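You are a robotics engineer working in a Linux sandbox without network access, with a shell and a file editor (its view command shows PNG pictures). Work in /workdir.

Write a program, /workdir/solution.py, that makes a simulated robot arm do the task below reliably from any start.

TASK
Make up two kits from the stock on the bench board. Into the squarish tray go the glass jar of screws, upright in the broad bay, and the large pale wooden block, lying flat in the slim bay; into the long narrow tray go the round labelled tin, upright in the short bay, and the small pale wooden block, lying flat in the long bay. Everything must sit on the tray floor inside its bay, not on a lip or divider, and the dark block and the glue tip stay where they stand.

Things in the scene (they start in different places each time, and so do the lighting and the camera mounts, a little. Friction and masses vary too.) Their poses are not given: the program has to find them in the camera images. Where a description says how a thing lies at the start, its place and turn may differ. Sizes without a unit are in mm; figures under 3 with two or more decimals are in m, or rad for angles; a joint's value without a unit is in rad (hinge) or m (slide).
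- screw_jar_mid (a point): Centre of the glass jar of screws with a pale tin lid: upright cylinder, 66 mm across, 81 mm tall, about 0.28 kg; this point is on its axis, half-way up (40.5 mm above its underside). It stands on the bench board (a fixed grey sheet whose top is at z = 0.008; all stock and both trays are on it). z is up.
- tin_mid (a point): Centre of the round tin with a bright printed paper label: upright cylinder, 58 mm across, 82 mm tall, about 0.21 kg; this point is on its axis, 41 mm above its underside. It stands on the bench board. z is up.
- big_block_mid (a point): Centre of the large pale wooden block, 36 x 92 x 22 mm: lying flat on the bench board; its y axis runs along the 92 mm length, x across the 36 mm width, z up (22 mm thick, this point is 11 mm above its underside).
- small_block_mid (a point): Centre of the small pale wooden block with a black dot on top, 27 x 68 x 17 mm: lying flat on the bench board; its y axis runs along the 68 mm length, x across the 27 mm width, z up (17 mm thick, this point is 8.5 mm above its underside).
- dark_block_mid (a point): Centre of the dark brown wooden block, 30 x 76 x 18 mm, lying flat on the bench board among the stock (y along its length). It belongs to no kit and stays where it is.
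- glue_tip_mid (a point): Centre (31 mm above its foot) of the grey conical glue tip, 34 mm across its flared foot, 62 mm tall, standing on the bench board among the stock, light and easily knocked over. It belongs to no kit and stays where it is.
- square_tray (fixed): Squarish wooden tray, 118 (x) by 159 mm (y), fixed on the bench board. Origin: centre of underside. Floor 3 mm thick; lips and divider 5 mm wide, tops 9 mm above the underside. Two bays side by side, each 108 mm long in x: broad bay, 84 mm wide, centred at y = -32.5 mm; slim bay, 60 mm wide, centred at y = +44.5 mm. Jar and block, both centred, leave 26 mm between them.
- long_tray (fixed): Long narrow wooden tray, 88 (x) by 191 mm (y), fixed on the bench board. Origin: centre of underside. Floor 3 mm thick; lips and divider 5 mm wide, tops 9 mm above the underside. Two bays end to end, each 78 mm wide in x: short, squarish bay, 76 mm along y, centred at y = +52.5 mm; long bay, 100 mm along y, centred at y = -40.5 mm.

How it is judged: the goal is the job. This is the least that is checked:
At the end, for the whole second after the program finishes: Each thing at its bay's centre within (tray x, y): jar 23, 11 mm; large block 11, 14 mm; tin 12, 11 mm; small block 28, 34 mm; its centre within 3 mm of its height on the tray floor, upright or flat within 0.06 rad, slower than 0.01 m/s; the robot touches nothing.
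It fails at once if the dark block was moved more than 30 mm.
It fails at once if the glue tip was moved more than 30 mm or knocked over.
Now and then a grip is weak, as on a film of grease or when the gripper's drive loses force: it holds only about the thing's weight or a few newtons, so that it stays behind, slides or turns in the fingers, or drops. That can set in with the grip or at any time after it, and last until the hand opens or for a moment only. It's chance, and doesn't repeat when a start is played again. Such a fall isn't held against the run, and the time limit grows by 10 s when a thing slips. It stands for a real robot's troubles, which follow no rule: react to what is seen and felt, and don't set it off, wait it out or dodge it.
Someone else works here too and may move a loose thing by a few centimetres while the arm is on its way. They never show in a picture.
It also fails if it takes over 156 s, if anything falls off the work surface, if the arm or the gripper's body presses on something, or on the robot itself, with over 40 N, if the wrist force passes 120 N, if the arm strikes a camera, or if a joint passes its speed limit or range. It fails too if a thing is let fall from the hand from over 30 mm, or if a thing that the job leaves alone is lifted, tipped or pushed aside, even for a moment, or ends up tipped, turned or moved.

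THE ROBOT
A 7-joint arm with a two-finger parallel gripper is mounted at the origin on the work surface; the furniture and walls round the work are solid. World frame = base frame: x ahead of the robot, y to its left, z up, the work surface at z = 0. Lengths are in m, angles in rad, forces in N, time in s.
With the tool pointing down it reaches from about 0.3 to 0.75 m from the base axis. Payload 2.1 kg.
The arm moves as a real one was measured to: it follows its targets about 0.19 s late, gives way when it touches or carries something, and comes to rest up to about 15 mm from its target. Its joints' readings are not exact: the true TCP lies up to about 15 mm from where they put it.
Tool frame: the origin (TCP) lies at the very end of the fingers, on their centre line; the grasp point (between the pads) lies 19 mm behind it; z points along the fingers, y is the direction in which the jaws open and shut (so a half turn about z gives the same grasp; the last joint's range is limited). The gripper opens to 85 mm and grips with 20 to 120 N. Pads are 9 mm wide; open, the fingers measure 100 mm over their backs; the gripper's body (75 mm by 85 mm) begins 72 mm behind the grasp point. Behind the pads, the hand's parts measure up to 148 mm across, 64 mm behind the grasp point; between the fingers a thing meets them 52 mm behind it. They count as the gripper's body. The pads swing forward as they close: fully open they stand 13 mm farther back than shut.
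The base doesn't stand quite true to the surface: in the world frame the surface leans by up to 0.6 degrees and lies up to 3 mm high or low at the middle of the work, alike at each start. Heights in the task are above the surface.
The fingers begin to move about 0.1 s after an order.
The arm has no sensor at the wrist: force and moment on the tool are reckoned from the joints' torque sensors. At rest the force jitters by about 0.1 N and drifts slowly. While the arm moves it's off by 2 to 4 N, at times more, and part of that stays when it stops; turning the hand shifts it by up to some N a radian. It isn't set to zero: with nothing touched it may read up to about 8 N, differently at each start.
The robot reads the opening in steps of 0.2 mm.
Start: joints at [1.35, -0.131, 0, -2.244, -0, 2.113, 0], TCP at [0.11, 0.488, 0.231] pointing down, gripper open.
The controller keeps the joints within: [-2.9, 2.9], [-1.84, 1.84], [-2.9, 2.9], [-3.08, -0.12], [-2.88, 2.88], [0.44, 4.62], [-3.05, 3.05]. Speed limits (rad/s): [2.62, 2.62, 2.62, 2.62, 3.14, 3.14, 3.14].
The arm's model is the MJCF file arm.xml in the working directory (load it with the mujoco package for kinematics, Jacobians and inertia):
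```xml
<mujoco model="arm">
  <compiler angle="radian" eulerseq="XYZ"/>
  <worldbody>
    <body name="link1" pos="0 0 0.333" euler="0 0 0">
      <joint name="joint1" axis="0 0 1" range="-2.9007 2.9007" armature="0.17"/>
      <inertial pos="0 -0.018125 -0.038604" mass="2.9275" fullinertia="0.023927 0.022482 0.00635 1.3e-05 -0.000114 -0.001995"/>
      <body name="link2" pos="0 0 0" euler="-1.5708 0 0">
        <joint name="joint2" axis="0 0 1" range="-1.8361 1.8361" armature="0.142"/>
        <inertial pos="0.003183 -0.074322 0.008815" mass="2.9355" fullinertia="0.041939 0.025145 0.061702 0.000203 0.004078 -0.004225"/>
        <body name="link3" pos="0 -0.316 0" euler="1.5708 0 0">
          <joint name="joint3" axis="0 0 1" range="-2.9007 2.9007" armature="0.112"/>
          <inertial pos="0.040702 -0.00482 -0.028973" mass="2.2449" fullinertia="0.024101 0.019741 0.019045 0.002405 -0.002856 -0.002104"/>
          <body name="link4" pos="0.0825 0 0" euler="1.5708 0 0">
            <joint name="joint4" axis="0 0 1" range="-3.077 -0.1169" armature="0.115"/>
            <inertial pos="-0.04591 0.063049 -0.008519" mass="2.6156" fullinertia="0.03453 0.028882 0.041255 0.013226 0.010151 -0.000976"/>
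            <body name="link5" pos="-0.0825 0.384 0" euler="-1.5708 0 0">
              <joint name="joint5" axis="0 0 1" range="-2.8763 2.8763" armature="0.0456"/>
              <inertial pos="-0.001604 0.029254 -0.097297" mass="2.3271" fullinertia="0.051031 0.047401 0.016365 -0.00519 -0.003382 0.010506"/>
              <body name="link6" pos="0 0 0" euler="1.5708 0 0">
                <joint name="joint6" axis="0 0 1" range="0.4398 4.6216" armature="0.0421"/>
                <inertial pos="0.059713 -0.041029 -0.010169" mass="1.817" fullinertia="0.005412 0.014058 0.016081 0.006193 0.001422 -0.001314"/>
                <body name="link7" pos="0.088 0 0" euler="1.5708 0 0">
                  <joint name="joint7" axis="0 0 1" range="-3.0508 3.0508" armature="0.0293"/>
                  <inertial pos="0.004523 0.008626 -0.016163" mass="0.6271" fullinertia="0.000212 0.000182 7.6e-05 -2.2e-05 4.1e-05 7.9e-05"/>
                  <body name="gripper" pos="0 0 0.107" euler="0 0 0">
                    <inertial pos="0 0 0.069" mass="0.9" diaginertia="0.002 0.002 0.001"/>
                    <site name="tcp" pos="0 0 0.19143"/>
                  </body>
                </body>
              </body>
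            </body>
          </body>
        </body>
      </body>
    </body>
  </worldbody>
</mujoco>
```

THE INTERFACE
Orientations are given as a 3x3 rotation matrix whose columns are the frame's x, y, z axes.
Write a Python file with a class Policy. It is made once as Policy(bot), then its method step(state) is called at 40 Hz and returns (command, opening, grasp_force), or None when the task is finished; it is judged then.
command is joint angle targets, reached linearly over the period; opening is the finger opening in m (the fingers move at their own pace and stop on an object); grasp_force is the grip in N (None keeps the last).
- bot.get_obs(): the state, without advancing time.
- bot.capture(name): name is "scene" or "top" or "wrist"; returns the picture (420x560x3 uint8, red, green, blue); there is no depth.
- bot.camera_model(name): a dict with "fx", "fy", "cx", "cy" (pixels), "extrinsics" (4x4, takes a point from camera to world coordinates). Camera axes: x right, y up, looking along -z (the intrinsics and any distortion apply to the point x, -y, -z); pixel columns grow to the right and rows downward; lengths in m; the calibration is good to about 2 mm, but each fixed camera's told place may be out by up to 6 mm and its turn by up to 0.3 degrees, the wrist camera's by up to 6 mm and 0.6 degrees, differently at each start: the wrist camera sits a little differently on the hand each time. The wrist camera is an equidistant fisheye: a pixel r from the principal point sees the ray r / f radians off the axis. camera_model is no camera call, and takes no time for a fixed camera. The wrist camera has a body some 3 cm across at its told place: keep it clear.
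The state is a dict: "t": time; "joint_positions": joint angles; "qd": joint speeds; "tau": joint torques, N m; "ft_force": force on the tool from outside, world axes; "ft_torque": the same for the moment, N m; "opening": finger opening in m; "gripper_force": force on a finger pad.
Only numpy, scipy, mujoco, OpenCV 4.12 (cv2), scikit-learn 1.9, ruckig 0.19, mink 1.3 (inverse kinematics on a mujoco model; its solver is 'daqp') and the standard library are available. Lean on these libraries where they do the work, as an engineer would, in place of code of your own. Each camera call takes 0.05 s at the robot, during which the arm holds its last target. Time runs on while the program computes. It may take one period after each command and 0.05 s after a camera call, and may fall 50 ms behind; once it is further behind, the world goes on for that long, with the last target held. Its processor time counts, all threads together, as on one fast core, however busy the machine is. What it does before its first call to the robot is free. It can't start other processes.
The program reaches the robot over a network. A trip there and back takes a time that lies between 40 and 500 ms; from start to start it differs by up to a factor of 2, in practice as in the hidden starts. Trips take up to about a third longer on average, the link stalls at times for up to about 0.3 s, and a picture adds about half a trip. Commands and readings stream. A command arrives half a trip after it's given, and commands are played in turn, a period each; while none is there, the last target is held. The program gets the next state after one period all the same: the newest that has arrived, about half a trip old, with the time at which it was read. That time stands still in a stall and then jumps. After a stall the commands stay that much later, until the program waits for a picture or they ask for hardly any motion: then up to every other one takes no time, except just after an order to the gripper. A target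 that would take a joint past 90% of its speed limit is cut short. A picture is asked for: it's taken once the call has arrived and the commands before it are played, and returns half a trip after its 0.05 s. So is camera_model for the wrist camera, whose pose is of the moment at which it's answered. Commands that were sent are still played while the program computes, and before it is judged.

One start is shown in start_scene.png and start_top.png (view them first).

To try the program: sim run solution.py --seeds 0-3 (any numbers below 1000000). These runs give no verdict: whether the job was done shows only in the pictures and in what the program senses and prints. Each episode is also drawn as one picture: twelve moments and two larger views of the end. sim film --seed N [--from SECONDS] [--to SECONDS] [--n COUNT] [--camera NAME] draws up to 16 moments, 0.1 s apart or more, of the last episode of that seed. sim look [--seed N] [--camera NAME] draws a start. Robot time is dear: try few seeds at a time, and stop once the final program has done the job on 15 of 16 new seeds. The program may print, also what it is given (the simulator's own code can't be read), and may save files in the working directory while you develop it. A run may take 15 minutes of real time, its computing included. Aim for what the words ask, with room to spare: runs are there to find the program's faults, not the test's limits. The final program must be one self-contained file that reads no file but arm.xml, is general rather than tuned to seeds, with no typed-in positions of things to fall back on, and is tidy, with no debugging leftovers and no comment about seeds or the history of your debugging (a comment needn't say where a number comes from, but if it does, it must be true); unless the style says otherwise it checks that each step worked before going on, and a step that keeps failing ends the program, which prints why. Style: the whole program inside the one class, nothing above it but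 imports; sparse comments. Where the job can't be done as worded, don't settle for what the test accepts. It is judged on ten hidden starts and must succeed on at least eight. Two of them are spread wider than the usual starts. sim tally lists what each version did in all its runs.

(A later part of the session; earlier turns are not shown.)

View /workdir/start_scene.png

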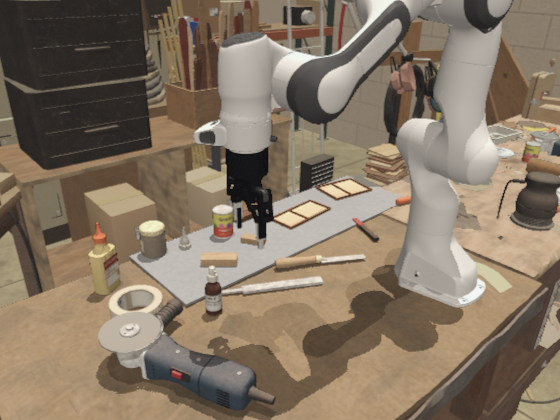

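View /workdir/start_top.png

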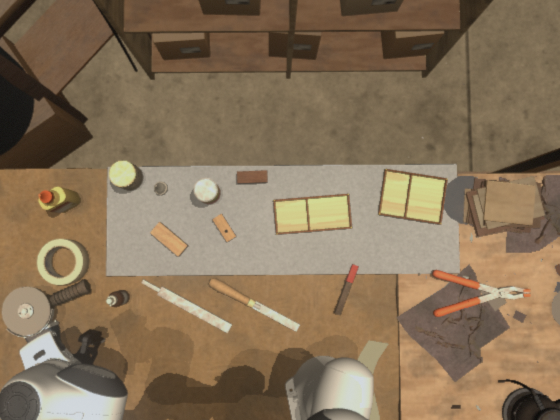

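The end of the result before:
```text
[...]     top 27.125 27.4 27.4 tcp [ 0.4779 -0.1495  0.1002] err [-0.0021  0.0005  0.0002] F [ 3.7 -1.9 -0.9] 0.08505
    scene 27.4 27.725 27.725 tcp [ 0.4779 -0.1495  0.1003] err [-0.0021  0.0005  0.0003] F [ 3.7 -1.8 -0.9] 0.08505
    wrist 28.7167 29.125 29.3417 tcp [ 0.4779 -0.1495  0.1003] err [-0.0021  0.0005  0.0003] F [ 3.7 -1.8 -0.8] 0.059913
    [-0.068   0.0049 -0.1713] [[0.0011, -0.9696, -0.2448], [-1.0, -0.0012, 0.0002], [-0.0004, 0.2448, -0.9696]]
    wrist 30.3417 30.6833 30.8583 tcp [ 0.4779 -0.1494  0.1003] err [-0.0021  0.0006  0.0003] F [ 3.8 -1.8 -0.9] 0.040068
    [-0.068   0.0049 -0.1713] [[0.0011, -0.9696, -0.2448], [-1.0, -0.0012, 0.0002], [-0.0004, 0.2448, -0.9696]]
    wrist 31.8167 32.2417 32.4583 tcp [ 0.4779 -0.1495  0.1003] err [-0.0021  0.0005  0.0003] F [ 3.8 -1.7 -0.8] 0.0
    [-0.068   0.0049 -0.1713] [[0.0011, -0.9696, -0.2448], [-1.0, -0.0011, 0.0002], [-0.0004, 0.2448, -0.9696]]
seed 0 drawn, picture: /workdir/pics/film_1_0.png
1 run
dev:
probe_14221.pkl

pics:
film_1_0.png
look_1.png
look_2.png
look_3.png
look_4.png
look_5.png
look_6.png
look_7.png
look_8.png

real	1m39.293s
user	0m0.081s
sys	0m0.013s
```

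```bash
cd /workdir; python -c "
import cv2,numpy as np,pickle
log,pics=pickle.load(open('dev/probe_14221.pkl','rb'))
ims=[p[1][...,::-1] for p in pics[3:]]
cv2.imwrite('m.png',np.vstack([np.hstack(ims[i:i+3]) for i in (0,3,6,9)]))
for i in range(0,400,6):
    st,q,o=log[i]; print(round(st['t'],2),(1e3*(q-st['joint_positions'])).round(1),np.round(st['ft_force'],1))
for st,q,o in log[-125::3]: print(round(st['t'],2),o,st['opening'],st['gripper_force'])
"; python -c "import matplotlib"
```

View /workdir/m.png

```text
0.0 [0. 0. 0. 0. 0. 0. 0.] [ 1.4  1.3 -2. ]
1.15 [-1.8  0.7  0.5  0.8 -0.1 -1.3  2.1] [ 1.4  1.  -2.1]
1.29 [-13.3  -0.5   0.6  -2.   -0.1   0.3  14.3] [ 1.4  1.  -2.1]
1.44 [-40.2  -2.7   0.7  -7.9  -0.1   4.1  42.8] [ 1.2  1.1 -2.2]
1.61 [-82.5  -3.8   3.1 -15.   -0.1  10.   89.3] [ 0.9  1.5 -2.1]
1.77 [-1.286e+02 -5.000e-01  4.900e+00 -1.930e+01 -1.000e-01  1.760e+01
  1.449e+02] [ 1.2  2.1 -3.2]
1.92 [-1.747e+02  1.080e+01  5.400e+00 -1.440e+01 -1.000e-01  2.600e+01
  1.942e+02] [ 1.5  2.1 -3. ]
2.08 [-2.045e+02  3.260e+01  6.200e+00  3.900e+00 -1.000e-01  3.400e+01
  2.318e+02] [ 0.7  2.2 -3.7]
2.22 [-2.228e+02  6.400e+01  7.800e+00  3.300e+01 -1.000e-01  4.010e+01
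  2.653e+02] [ 0.2  2.1 -3.6]
2.36 [-225.8   97.4    9.6   68.5   -0.    37.7  288.9] [ 1.6  1.3 -3.8]
2.51 [-208.3  124.8   10.4  107.9   -0.    23.7  288.1] [ 2.5  0.  -3.6]
2.65 [-180.1  139.6   10.9  135.8    0.     9.8  272.2] [ 3.9 -0.1 -3.1]
2.79 [-1.424e+02  1.357e+02  1.120e+01  1.391e+02  1.000e-01  1.800e+00
  2.373e+02] [ 3.3 -0.2 -2.8]
2.98 [-86.6 104.6  11.4 111.1   0.   -1.3 166.6] [ 4.6 -0.5 -2.5]
3.12 [-49.7  73.6  11.3  80.9   0.   -1.9 111.4] [ 5.2 -1.6 -3.7]
3.25 [-26.5  49.1  11.3  56.4   0.1  -2.   72.2] [ 4.9 -2.3 -2.2]
3.42 [-9.9 26.4 11.4 33.5  0.1 -2.  38.7] [ 3.7 -2.4 -2.6]
3.57 [-7.1 18.3 11.3 25.1  0.1 -2.  26.7] [ 2.9 -1.7 -2.2]
3.72 [-7.  16.4 11.3 22.7  0.1 -2.  22.2] [ 2.8 -1.8 -2.7]
3.88 [-7.1 16.4 11.4 22.2  0.  -2.  20.9] [ 2.8 -2.  -2.6]
4.01 [-7.1 16.4 11.4 22.2  0.1 -2.  20.6] [ 2.8 -1.7 -2.6]
4.17 [-7.1 16.4 11.3 22.2  0.1 -2.  20.5] [ 2.7 -1.8 -2.6]
4.8 [-7.1 16.5 11.3 22.1  0.  -1.9 20.5] [ 2.9 -1.8 -2.6]
4.94 [-7.1 17.4 11.4 21.1  0.   0.1 20.5] [ 2.9 -1.8 -2.6]
5.1 [-7.1 19.9 11.3 18.1  0.1  5.5 20.5] [ 2.9 -1.8 -2.7]
5.22 [-7.1 24.6 11.3 13.   0.1 15.3 20.5] [ 2.8 -1.8 -2.6]
5.36 [-7.1 30.8 11.3  5.9  0.1 29.4 20.5] [ 2.9 -1.7 -2.4]
5.54 [-7.  36.1 11.3 -2.7  0.1 47.1 20.4] [ 3.3 -2.1 -2.5]
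5.69 [ -7.1  40.1  11.3 -12.    0.1  63.   20.4] [ 3.1 -2.3 -2.4]
5.85 [ -7.   40.1  11.3 -21.2   0.1  72.9  20.3] [ 3.5 -1.6 -2.5]
5.99 [ -7.   38.8  11.4 -28.5   0.1  79.2  20.3] [ 4.  -1.7 -2.3]
6.14 [ -7.1  36.2  11.3 -29.6   0.1  78.3  20.3] [ 4.  -1.4 -2.8]
6.28 [ -7.1  33.4  11.4 -27.2   0.1  73.7  20.3] [ 4.2 -1.6 -3.4]
6.44 [ -7.1  28.3  11.4 -23.2   0.1  65.2  20.3] [ 4.4 -1.4 -2.7]
6.58 [ -7.1  22.9  11.3 -19.2   0.1  55.8  20.2] [ 4.2 -1.4 -2.4]
6.75 [ -7.   14.6  11.3 -14.3   0.1  42.9  20.2] [ 4.1 -0.9 -2.4]
6.88 [ -7.    8.5  11.3 -11.6   0.1  34.3  20.2] [ 3.7 -0.7 -2.8]
7.04 [-7.1  3.6 11.4 -9.9  0.1 28.1 20.2] [ 3.4 -1.  -2.6]
7.19 [-7.1  1.9 11.3 -9.5  0.1 25.9 20.2] [ 3.5 -0.8 -2.4]
7.34 [-7.1  1.8 11.3 -9.5  0.1 25.6 20.2] [ 3.5 -0.9 -2.5]
7.49 [-7.1  1.7 11.3 -9.5  0.1 25.5 20.2] [ 3.5 -0.9 -2.5]
7.62 [-7.   1.8 11.3 -9.5  0.2 25.5 20.2] [ 3.5 -0.8 -2.6]
7.76 [-7.1  1.7 11.3 -9.5  0.1 25.5 20.2] [ 3.6 -0.8 -2.6]
8.43 [-7.   1.7 11.4 -9.5  0.1 25.5 20. ] [ 3.5 -0.9 -2.5]
8.57 [ -8.    1.2  11.3 -10.3   0.1  25.7  11.4] [ 3.5 -0.9 -2.5]
8.73 [-11.4  -0.8  11.4 -13.2   0.1  26.5 -21.7] [ 3.6 -0.9 -2.5]
8.85 [-18.5  -4.9  11.3 -18.9   0.1  28.2 -88.4] [ 3.6 -0.9 -2.6]
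9.0 [-2.930e+01 -1.100e+01  1.140e+01 -2.730e+01  1.000e-01  3.070e+01
 -1.905e+02] [ 3.5 -0.9 -2.5]
9.17 [-4.250e+01 -1.860e+01  1.130e+01 -3.670e+01  1.000e-01  3.280e+01
 -2.978e+02] [ 3.4 -0.6 -2.5]
9.32 [-5.230e+01 -2.720e+01  1.140e+01 -4.560e+01  1.000e-01  3.380e+01
 -3.822e+02] [ 3.4 -0.3 -1.8]
9.45 [-6.050e+01 -3.600e+01  1.140e+01 -5.430e+01  1.000e-01  3.460e+01
 -4.648e+02] [ 3.2 -0.5 -2.6]
9.6 [-6.36e+01 -4.43e+01  1.13e+01 -6.06e+01  1.00e-01  3.37e+01 -5.02e+02] [ 3.3 -0.9 -2.4]
9.78 [-6.180e+01 -4.970e+01  1.130e+01 -6.300e+01  1.000e-01  3.190e+01
 -4.982e+02] [ 3.2 -1.4 -2.7]
9.92 [-6.170e+01 -5.020e+01  1.130e+01 -6.260e+01  1.000e-01  3.110e+01
 -4.867e+02] [ 3.2 -0.4 -1. ]
10.07 [-5.400e+01 -4.590e+01  1.130e+01 -5.710e+01  1.000e-01  2.960e+01
 -4.163e+02] [ 2.4  0.9 -2.3]
10.22 [-4.440e+01 -4.090e+01  1.130e+01 -5.080e+01  1.000e-01  2.800e+01
 -3.364e+02] [ 2.6  0.7 -2.6]
10.38 [-3.200e+01 -3.510e+01  1.130e+01 -4.320e+01  1.000e-01  2.590e+01
 -2.287e+02] [ 2.3  1.1 -2. ]
10.52 [-2.240e+01 -3.060e+01  1.130e+01 -3.720e+01  1.000e-01  2.430e+01
 -1.398e+02] [ 1.8  2.2 -2.7]
10.68 [-14.7 -26.9  11.4 -32.3   0.1  22.9 -64.4] [ 2.1  1.8 -2.1]
10.82 [-11.9 -25.1  11.3 -29.9   0.1  22.3 -31.4] [ 1.5  1.8 -1.6]
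10.98 [-11.4 -24.3  11.3 -28.9   0.1  22.  -18.6] [ 1.6  2.2 -1.9]
11.12 [-11.5 -24.1  11.4 -28.7   0.1  21.9 -15.6] [ 1.4  2.2 -2. ]
11.24 [-11.5 -24.1  11.3 -28.6   0.1  21.8 -14.7] [ 1.4  2.1 -2.2]
11.42 [-11.5 -24.1  11.3 -28.6   0.1  21.8 -14.4] [ 1.3  2.  -2.1]
11.57 [-11.5 -24.1  11.4 -28.7   0.1  21.8 -14.4] [ 1.3  2.1 -2.1]
12.25 [-11.5 -24.1  11.4 -28.6   0.1  21.8  -7.4] [ 1.4  2.2 -2.1]
12.41 [-11.5 -24.1  11.4 -28.6   0.1  21.8  34.7] [ 1.2  2.2 -2.2]
26.33 0.085 0.08505 0.0
26.4 0.085 0.08505 0.0
27.75 0.06 0.08505 0.0
27.82 0.06 0.08505 0.0
27.89 0.06 0.08505 0.0
27.98 0.06 0.08505 0.0
28.05 0.06 0.079002 0.0
28.12 0.06 0.069174 0.0
28.18 0.06 0.060858 0.0
28.28 0.06 0.059913 0.0
28.35 0.06 0.059913 0.0
28.42 0.06 0.059913 0.0
28.42 0.06 0.059913 0.0
28.42 0.06 0.059913 0.0
28.42 0.06 0.059913 0.0
28.72 0.04 0.059913 0.0
29.41 0.04 0.059913 0.0
29.5 0.04 0.059913 0.0
29.57 0.04 0.059913 0.0
29.65 0.04 0.05859 0.0
29.73 0.04 0.047817000000000005 0.0
29.8 0.04 0.040068 0.0
29.85 0.04 0.040068 0.0
29.94 0.04 0.040068 0.0
30.0 0.04 0.040068 0.0
30.09 0.04 0.040068 0.0
30.15 0.04 0.040068 0.0
30.15 0.04 0.040068 0.0
30.15 0.04 0.040068 0.0
30.91 0.0 0.040068 0.0
31.0 0.0 0.040068 0.0
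31.06 0.0 0.040068 0.0
31.13 0.0 0.040068 0.0
31.2 0.0 0.035343 0.0
31.29 0.0 0.021546000000000003 0.0
31.38 0.0 0.009072 0.0
31.43 0.0 0.0009450000000000001 0.0
31.51 0.0 0.0 0.0
31.59 0.0 0.0 0.0
31.65 0.0 0.0 0.0
31.73 0.0 0.0 0.0
31.8 0.0 0.0 0.0
Traceback (most recent call last):
  File "<string>", line 1, in <module>
    import matplotlib
ModuleNotFoundError: No module named 'matplotlib'
```

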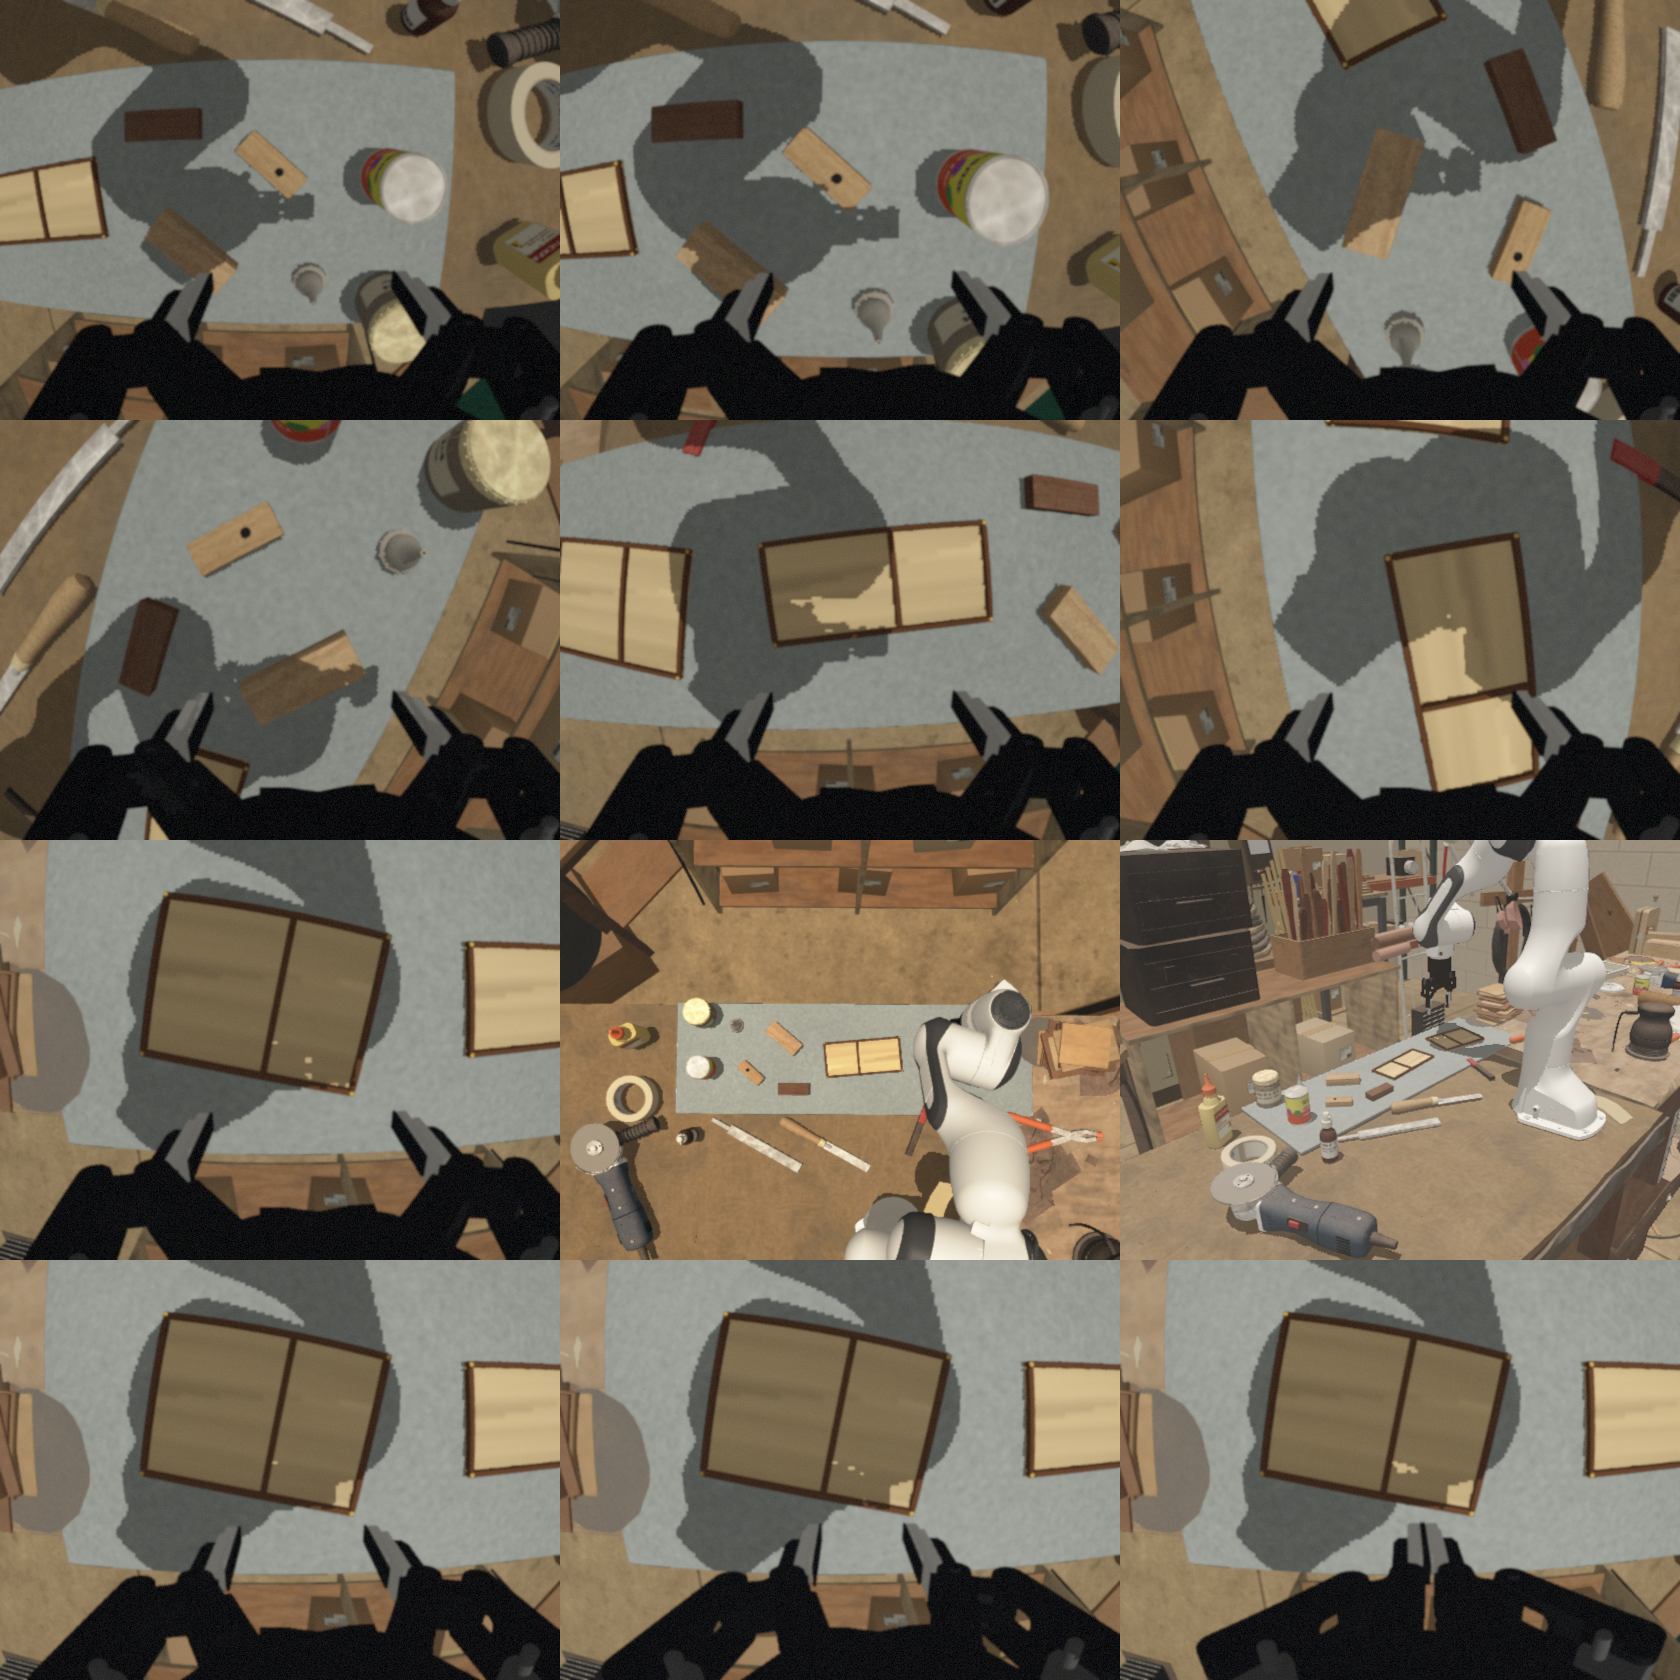

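```bash
cd /workdir; time (for s in $(seq 0 35); do f=$(sim look --seed $s --camera top | cut -d' ' -f2); mv $f dev/top_$s.png; done; for s in $(seq 0 7); do f=$(sim look --seed $s --camera wrist | cut -d' ' -f2); mv $f dev/wr_$s.png; done)
python -c "
import cv2,numpy as np
ims=[cv2.resize(cv2.imread(f'dev/top_{i}.png')[135:300,85:495],None,fx=1.2,fy=1.2) for i in range(36)]
cv2.imwrite('m.png',np.vstack([np.hstack(ims[i:i+4]) for i in range(0,36,4)]))
import pickle
log,pics=pickle.load(open('dev/probe_14221.pkl','rb'))
ims=[cv2.imread(f'dev/wr_{i}.png') for i in range(4)]+[pics[i][1][...,::-1] for i in (7,9,12,13)]
ims=[cv2.resize((255*(i[245:365,150:450]/255)**.6).astype('u1'),None,fx=3,fy=3,interpolation=cv2.INTER_CUBIC) for i in ims]
cv2.imwrite('m2.png',np.vstack([np.hstack(ims[i:i+2]) for i in range(0,8,2)]))
"
```

```bash
cd /workdir; cat > dev/ident.py <<'E'
import numpy as np,pickle,mujoco
np.set_printoptions(suppress=True,linewidth=160,precision=2)
log,pics=pickle.load(open('dev/probe_14221.pkl','rb'))
m=mujoco.MjModel.from_xml_path('arm.xml'); d=mujoco.MjData(m)
Kq=np.diag([40,30,50,25,35,25,10.])
prev=None
for n,im,c,o,q in pics[2:10]:
    qm=np.array(o['joint_positions']); d.qpos[:]=qm; mujoco.mj_forward(m,d)
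    J=np.zeros((6,7)); mujoco.mj_jacBody(m,d,J[:3],J[3:],m.body('gripper').id)
    e=q-qm
    print('e',e*1e3,'dq',np.sign(np.round(q-prev,3)) if prev is not None else ''); prev=q
    for kx in (400,750): print('   ',kx,(Kq+J.T@np.diag([kx]*3+[15]*3)@J)@e)
    print('    tau-g',np.array(o['tau'])-d.qfrc_bias, d.qfrc_bias)
E
python dev/ident.py
```

View /workdir/m.png

View /workdir/m2.png

```text

real	2m47.496s
user	0m2.257s
sys	0m0.971s
```

```text
e [-0.02 -0.    0.54 -0.    0.01 -0.03  0.03] dq 
    400 [ 0.06  0.    0.09 -0.    0.   -0.   -0.01]
    750 [ 0.11  0.    0.14 -0.    0.   -0.   -0.01]
    tau-g [ 0.81 -1.2   0.85  0.29  0.36 -0.14 -0.13] [  0.   -26.33  -0.12  23.2    0.68   2.41  -0.  ]
e [-7.05 16.47 11.34 22.17  0.07 -1.99 20.51] dq [-1.  1.  0.  1.  0.  1.  1.]
    400 [0.   0.44 0.85 1.36 0.18 0.3  0.45]
    750 [0.46 0.44 1.3  2.01 0.22 0.56 0.45]
    tau-g [ 2.04 -1.37  2.92  2.11  0.79  0.35  0.1 ] [  0.   -33.21   0.04  22.87   0.66   2.36   0.  ]
e [-7.08  1.77 11.35 -9.54  0.16 25.49 20.19] dq [ 0.  1.  0. -1.  0.  1.  0.]
    400 [ 0.    0.49  0.85 -0.54  0.21  0.74  0.44]
    750 [ 0.46  1.07  1.31 -0.98  0.23  0.65  0.44]
    tau-g [ 1.95 -0.93  2.96 -0.7   0.55  0.42  0.28] [  0.   -35.54   0.1   21.65   0.59   2.34   0.  ]
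e [-11.47 -24.12  11.35 -28.63   0.09  21.83 -14.32] dq [-1. -1.  0. -1.  0.  1. -1.]
    400 [-0.27 -1.61  0.75 -0.74 -0.12  0.64 -0.35]
    750 [-0.3  -2.16  0.73 -0.99 -0.12  0.49 -0.35]
    tau-g [-0.57 -2.49  0.35 -1.21 -0.33  0.17 -0.54] [  0.   -33.93   0.08  21.38   0.59   2.4    0.  ]
e [ -8.84 -24.12  11.37 -26.73   0.08  21.77  19.13] dq [0. 0. 0. 0. 0. 0. 1.]
    400 [-0.31 -1.81  0.61 -0.46  0.21  0.71  0.44]
    750 [-0.06 -2.52  0.86 -0.53  0.21  0.61  0.44]
    tau-g [ 3.04 -3.96  4.1   1.39  0.73  1.63  0.1 ] [  0.   -33.79   0.08  21.25   0.6    2.28   0.  ]
e [-12.56 -25.91  11.36 -25.12  -0.11  14.14 -14.89] dq [-1. -1.  0. -1.  0.  0. -1.]
    400 [-0.41 -1.55  0.67 -0.76 -0.16  0.39 -0.35]
    750 [-0.5  -2.04  0.57 -1.07 -0.16  0.23 -0.35]
    tau-g [ 1.1  -2.43  2.18 -2.01  0.15 -0.65 -0.56] [  0.   -25.52  -0.06  21.3    0.57   2.37   0.  ]
e [-12.58   3.48  11.36  -9.94  -0.    26.26 -14.85] dq [ 0.  1.  0. -1.  0.  1. -1.]
    400 [-0.4   0.51  0.67 -0.68 -0.16  0.7  -0.35]
    750 [-0.49  1.03  0.58 -1.23 -0.16  0.56 -0.35]
    tau-g [-1.47 -0.44 -0.45 -0.81 -0.49  0.54 -0.63] [  0.   -27.41   0.01  19.18   0.5    2.41  -0.  ]
e [-11.42  14.66  11.35  23.22   0.04 -23.54  18.  ] dq [-1.  1.  0.  1.  0. -1.  1.]
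    400 [-0.73  0.62  0.29  1.03  0.22 -0.61  0.45]
    750 [-0.74  0.59  0.29  1.63  0.22 -0.43  0.45]
    tau-g [-0.16  0.86  0.77 -1.02  0.17 -1.64  0.21] [  0.   -29.87   0.04  20.06   0.51   2.46  -0.  ]
```

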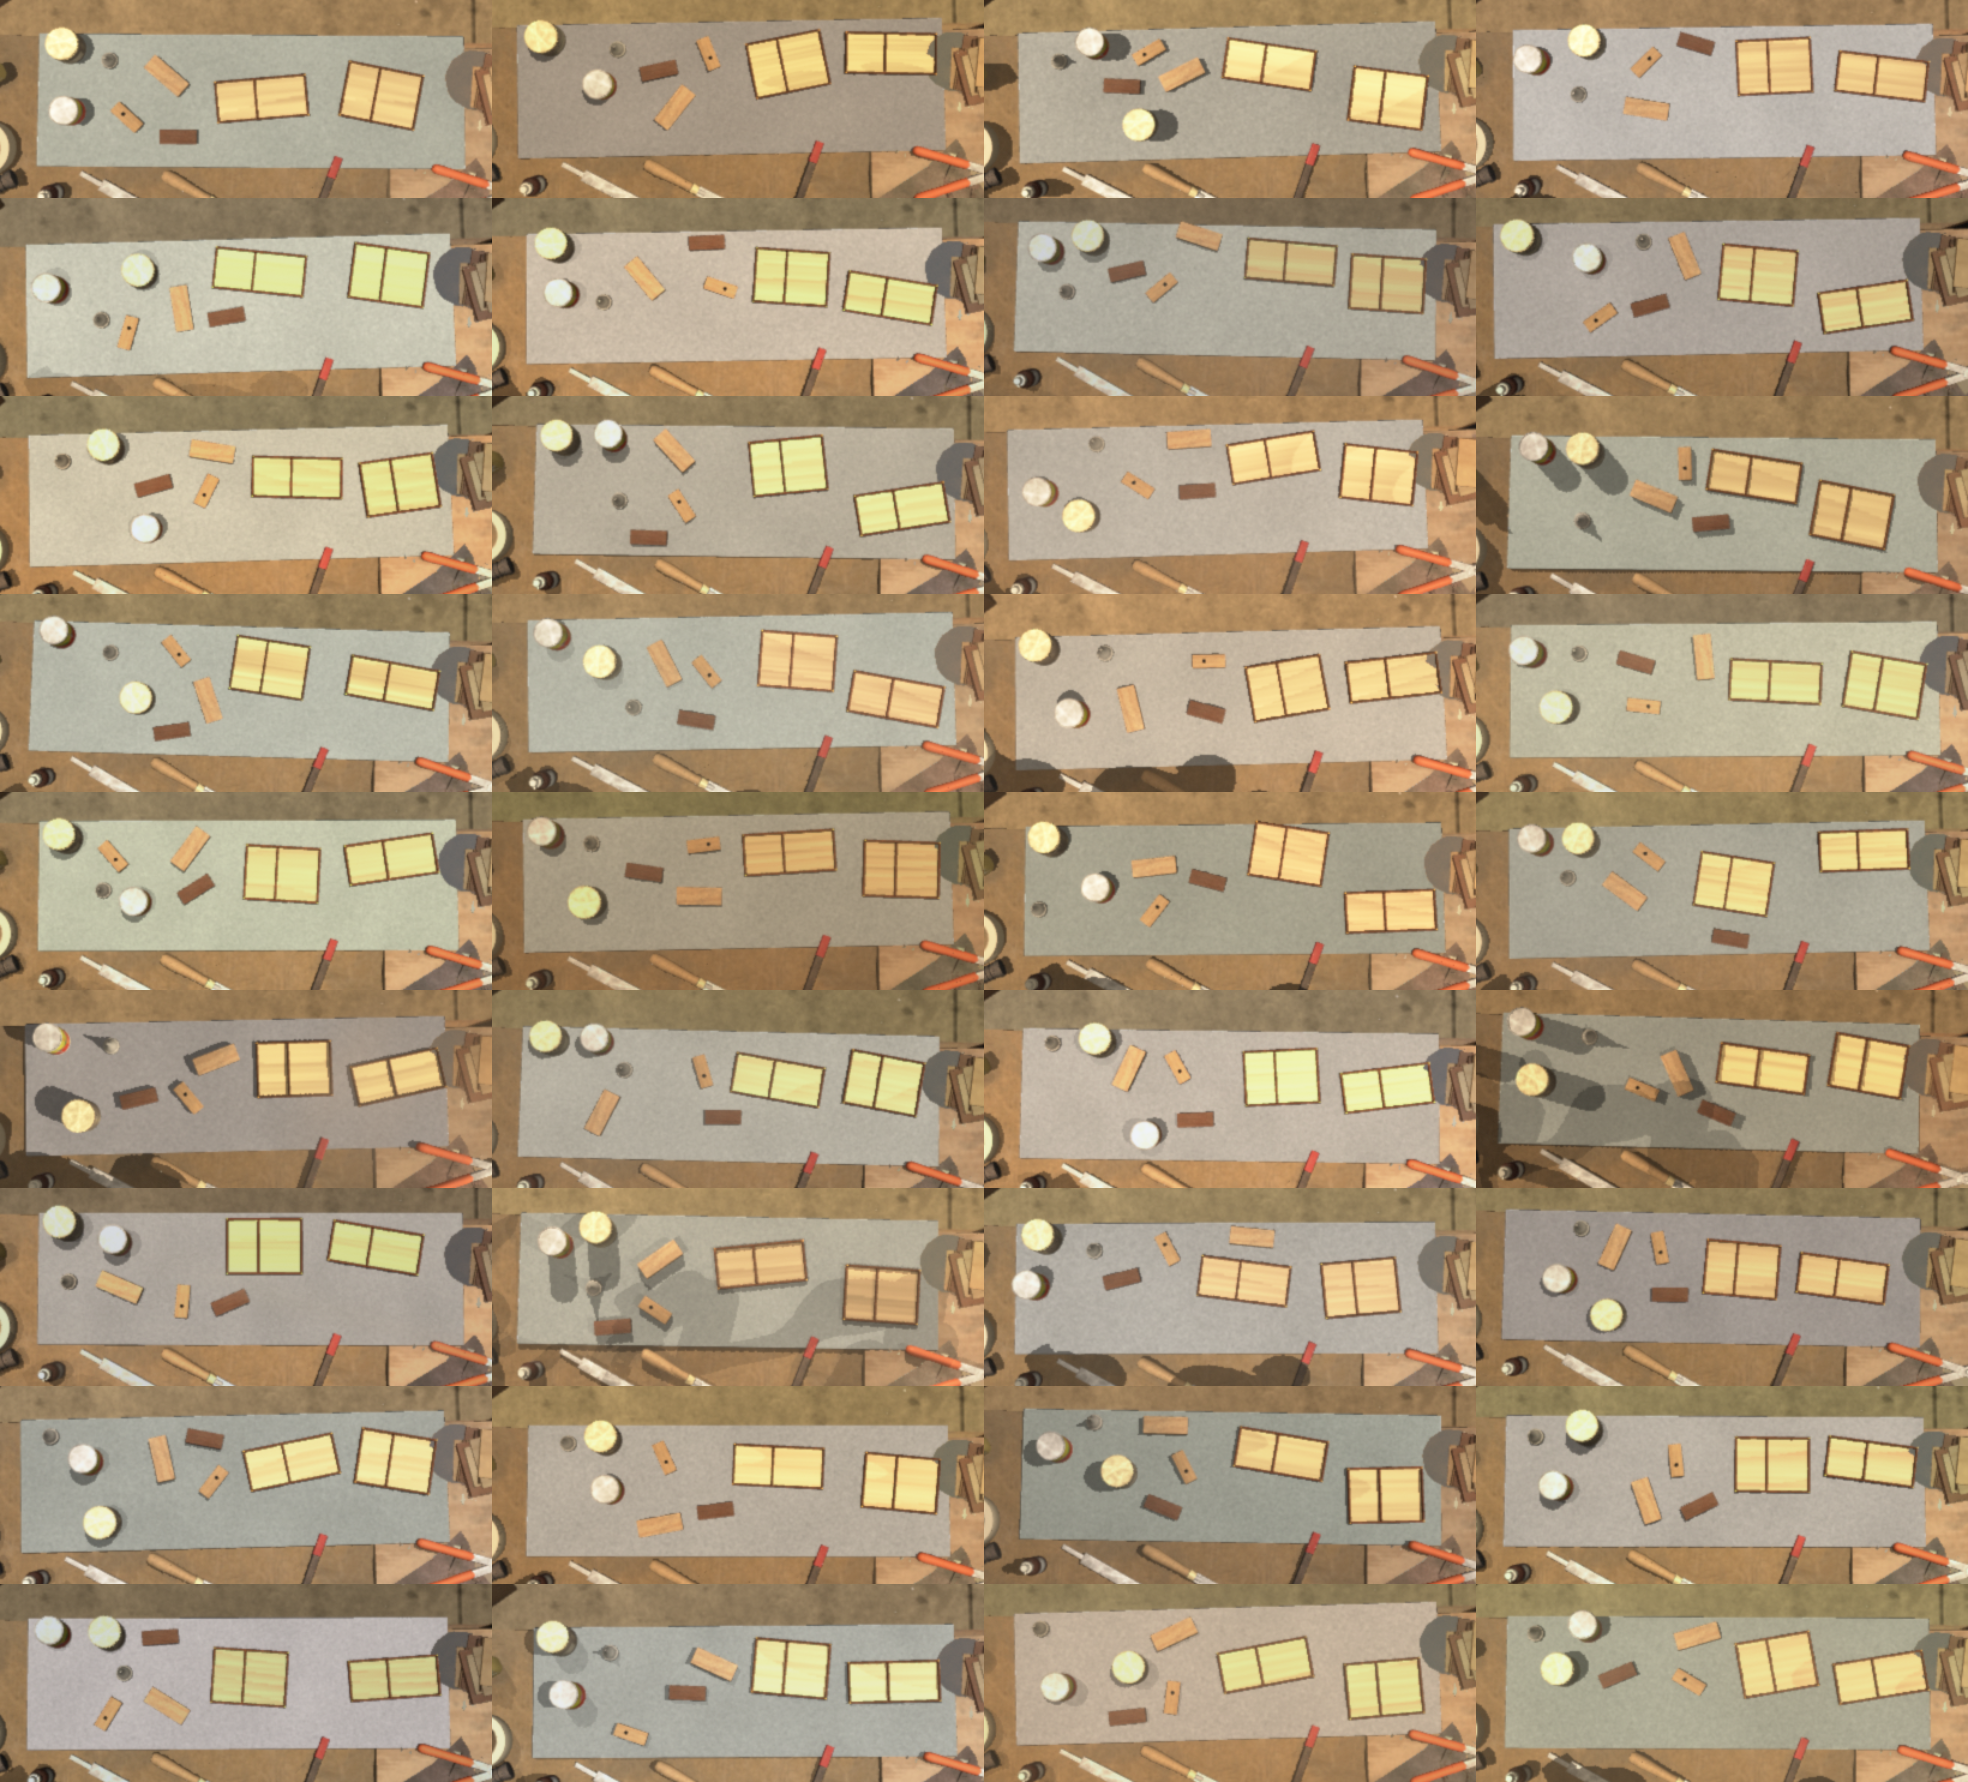

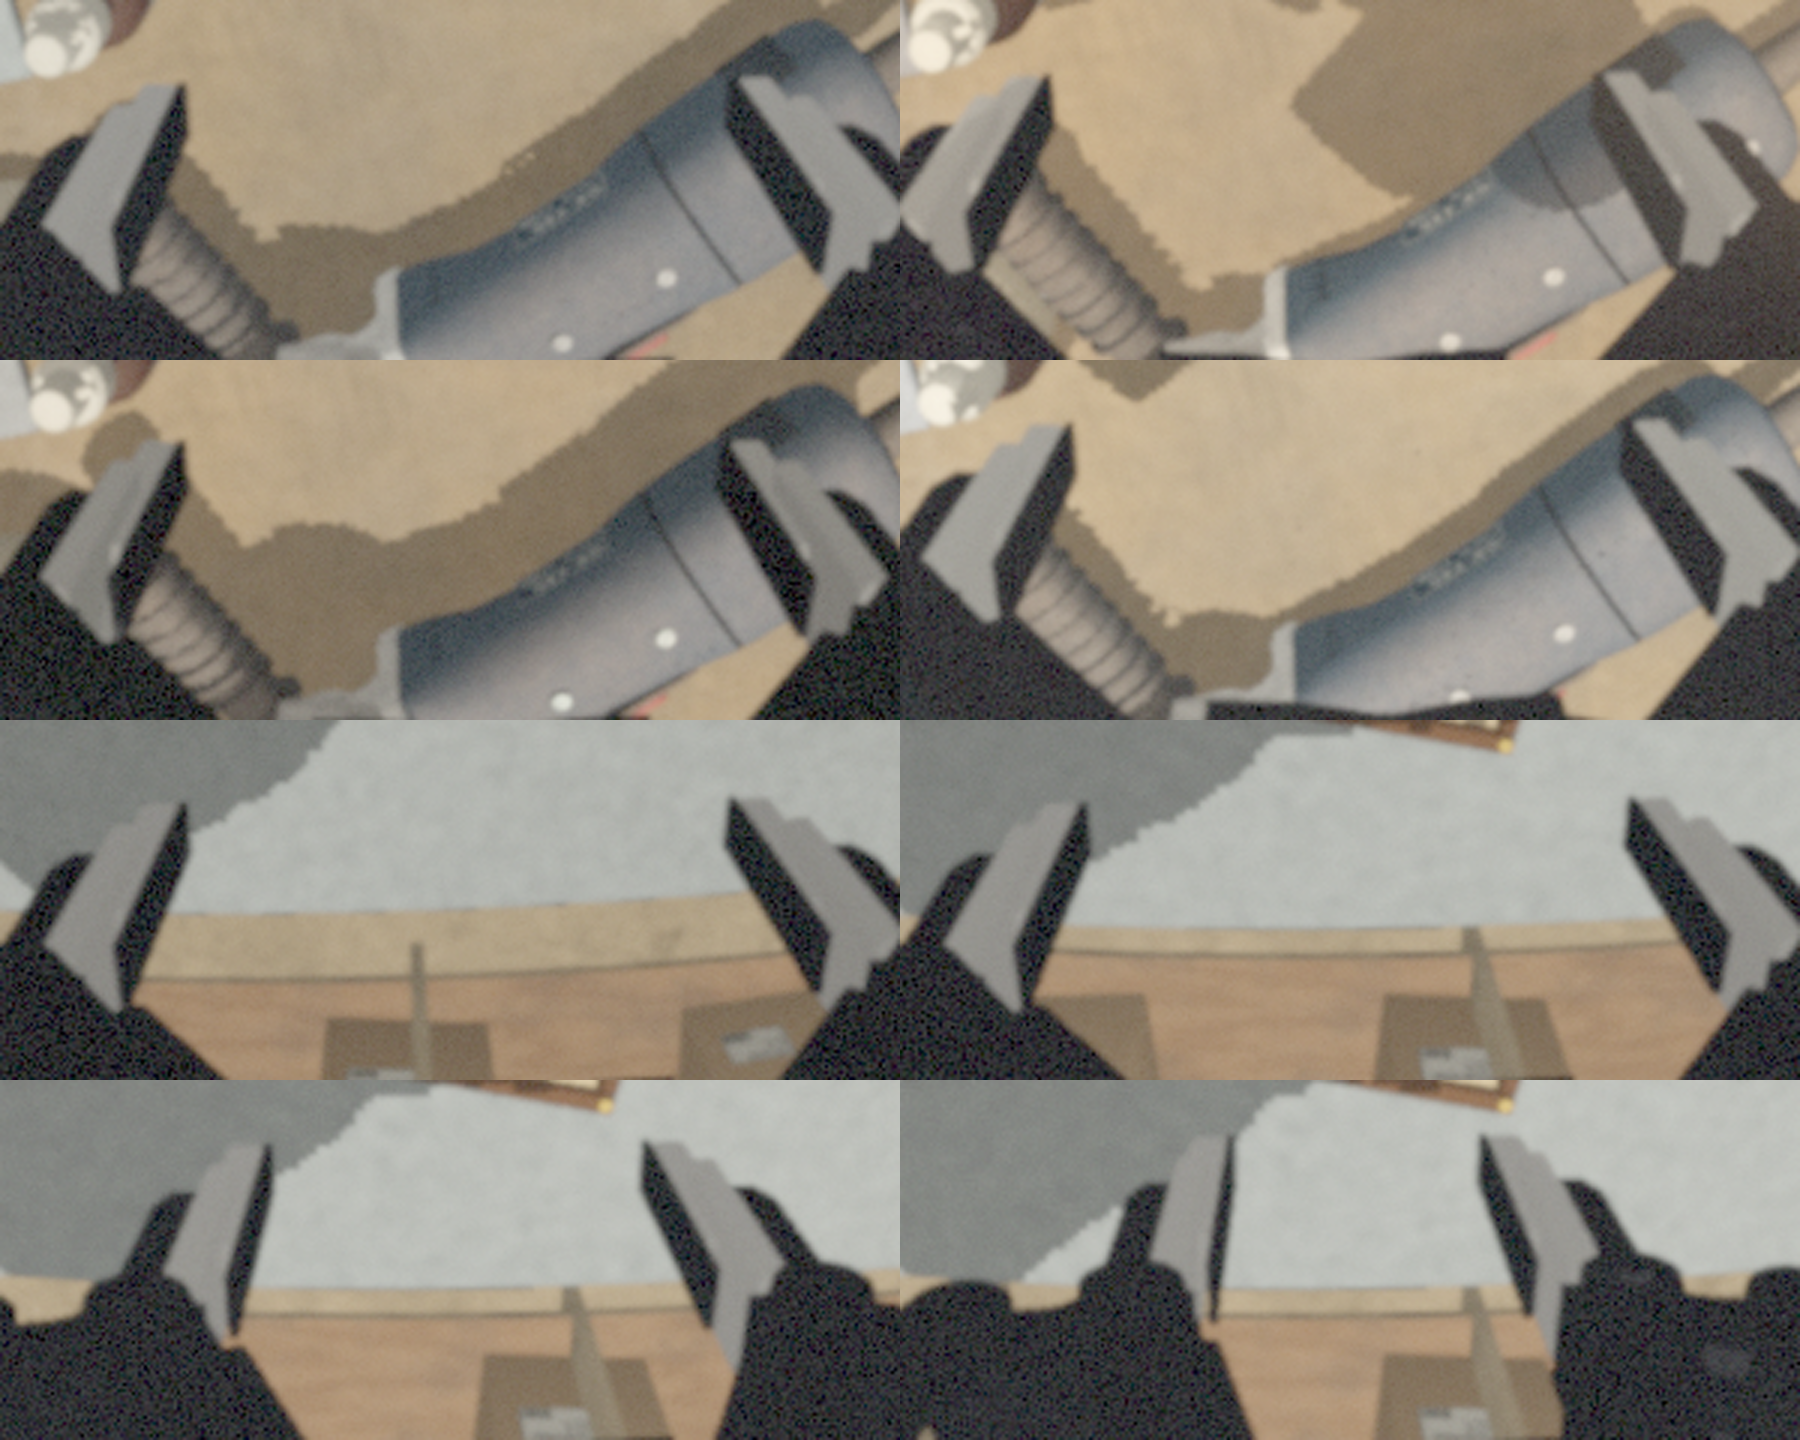

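```bash
cd /workdir; python -c "
import cv2,numpy as np
ims=[cv2.resize(cv2.imread(f'dev/top_{i}.png')[145:280,100:290],None,fx=3.3,fy=3.3,interpolation=cv2.INTER_CUBIC) for i in (2,11,20,23,25,30,33,17,6)]
cv2.imwrite('m.png',np.vstack([np.hstack(ims[i:i+3]) for i in range(0,9,3)]))
import pickle
log,pics=pickle.load(open('dev/probe_14221.pkl','rb'))
ims=[pics[6][1][0:200,340:560],pics[4][1][130:330,300:520],pics[5][1][180:380,220:440]]
cv2.imwrite('m2.png',cv2.resize(np.hstack(ims)[...,::-1],None,fx=3,fy=3,interpolation=cv2.INTER_CUBIC))
"
```

View /workdir/m.png

View /workdir/m2.png

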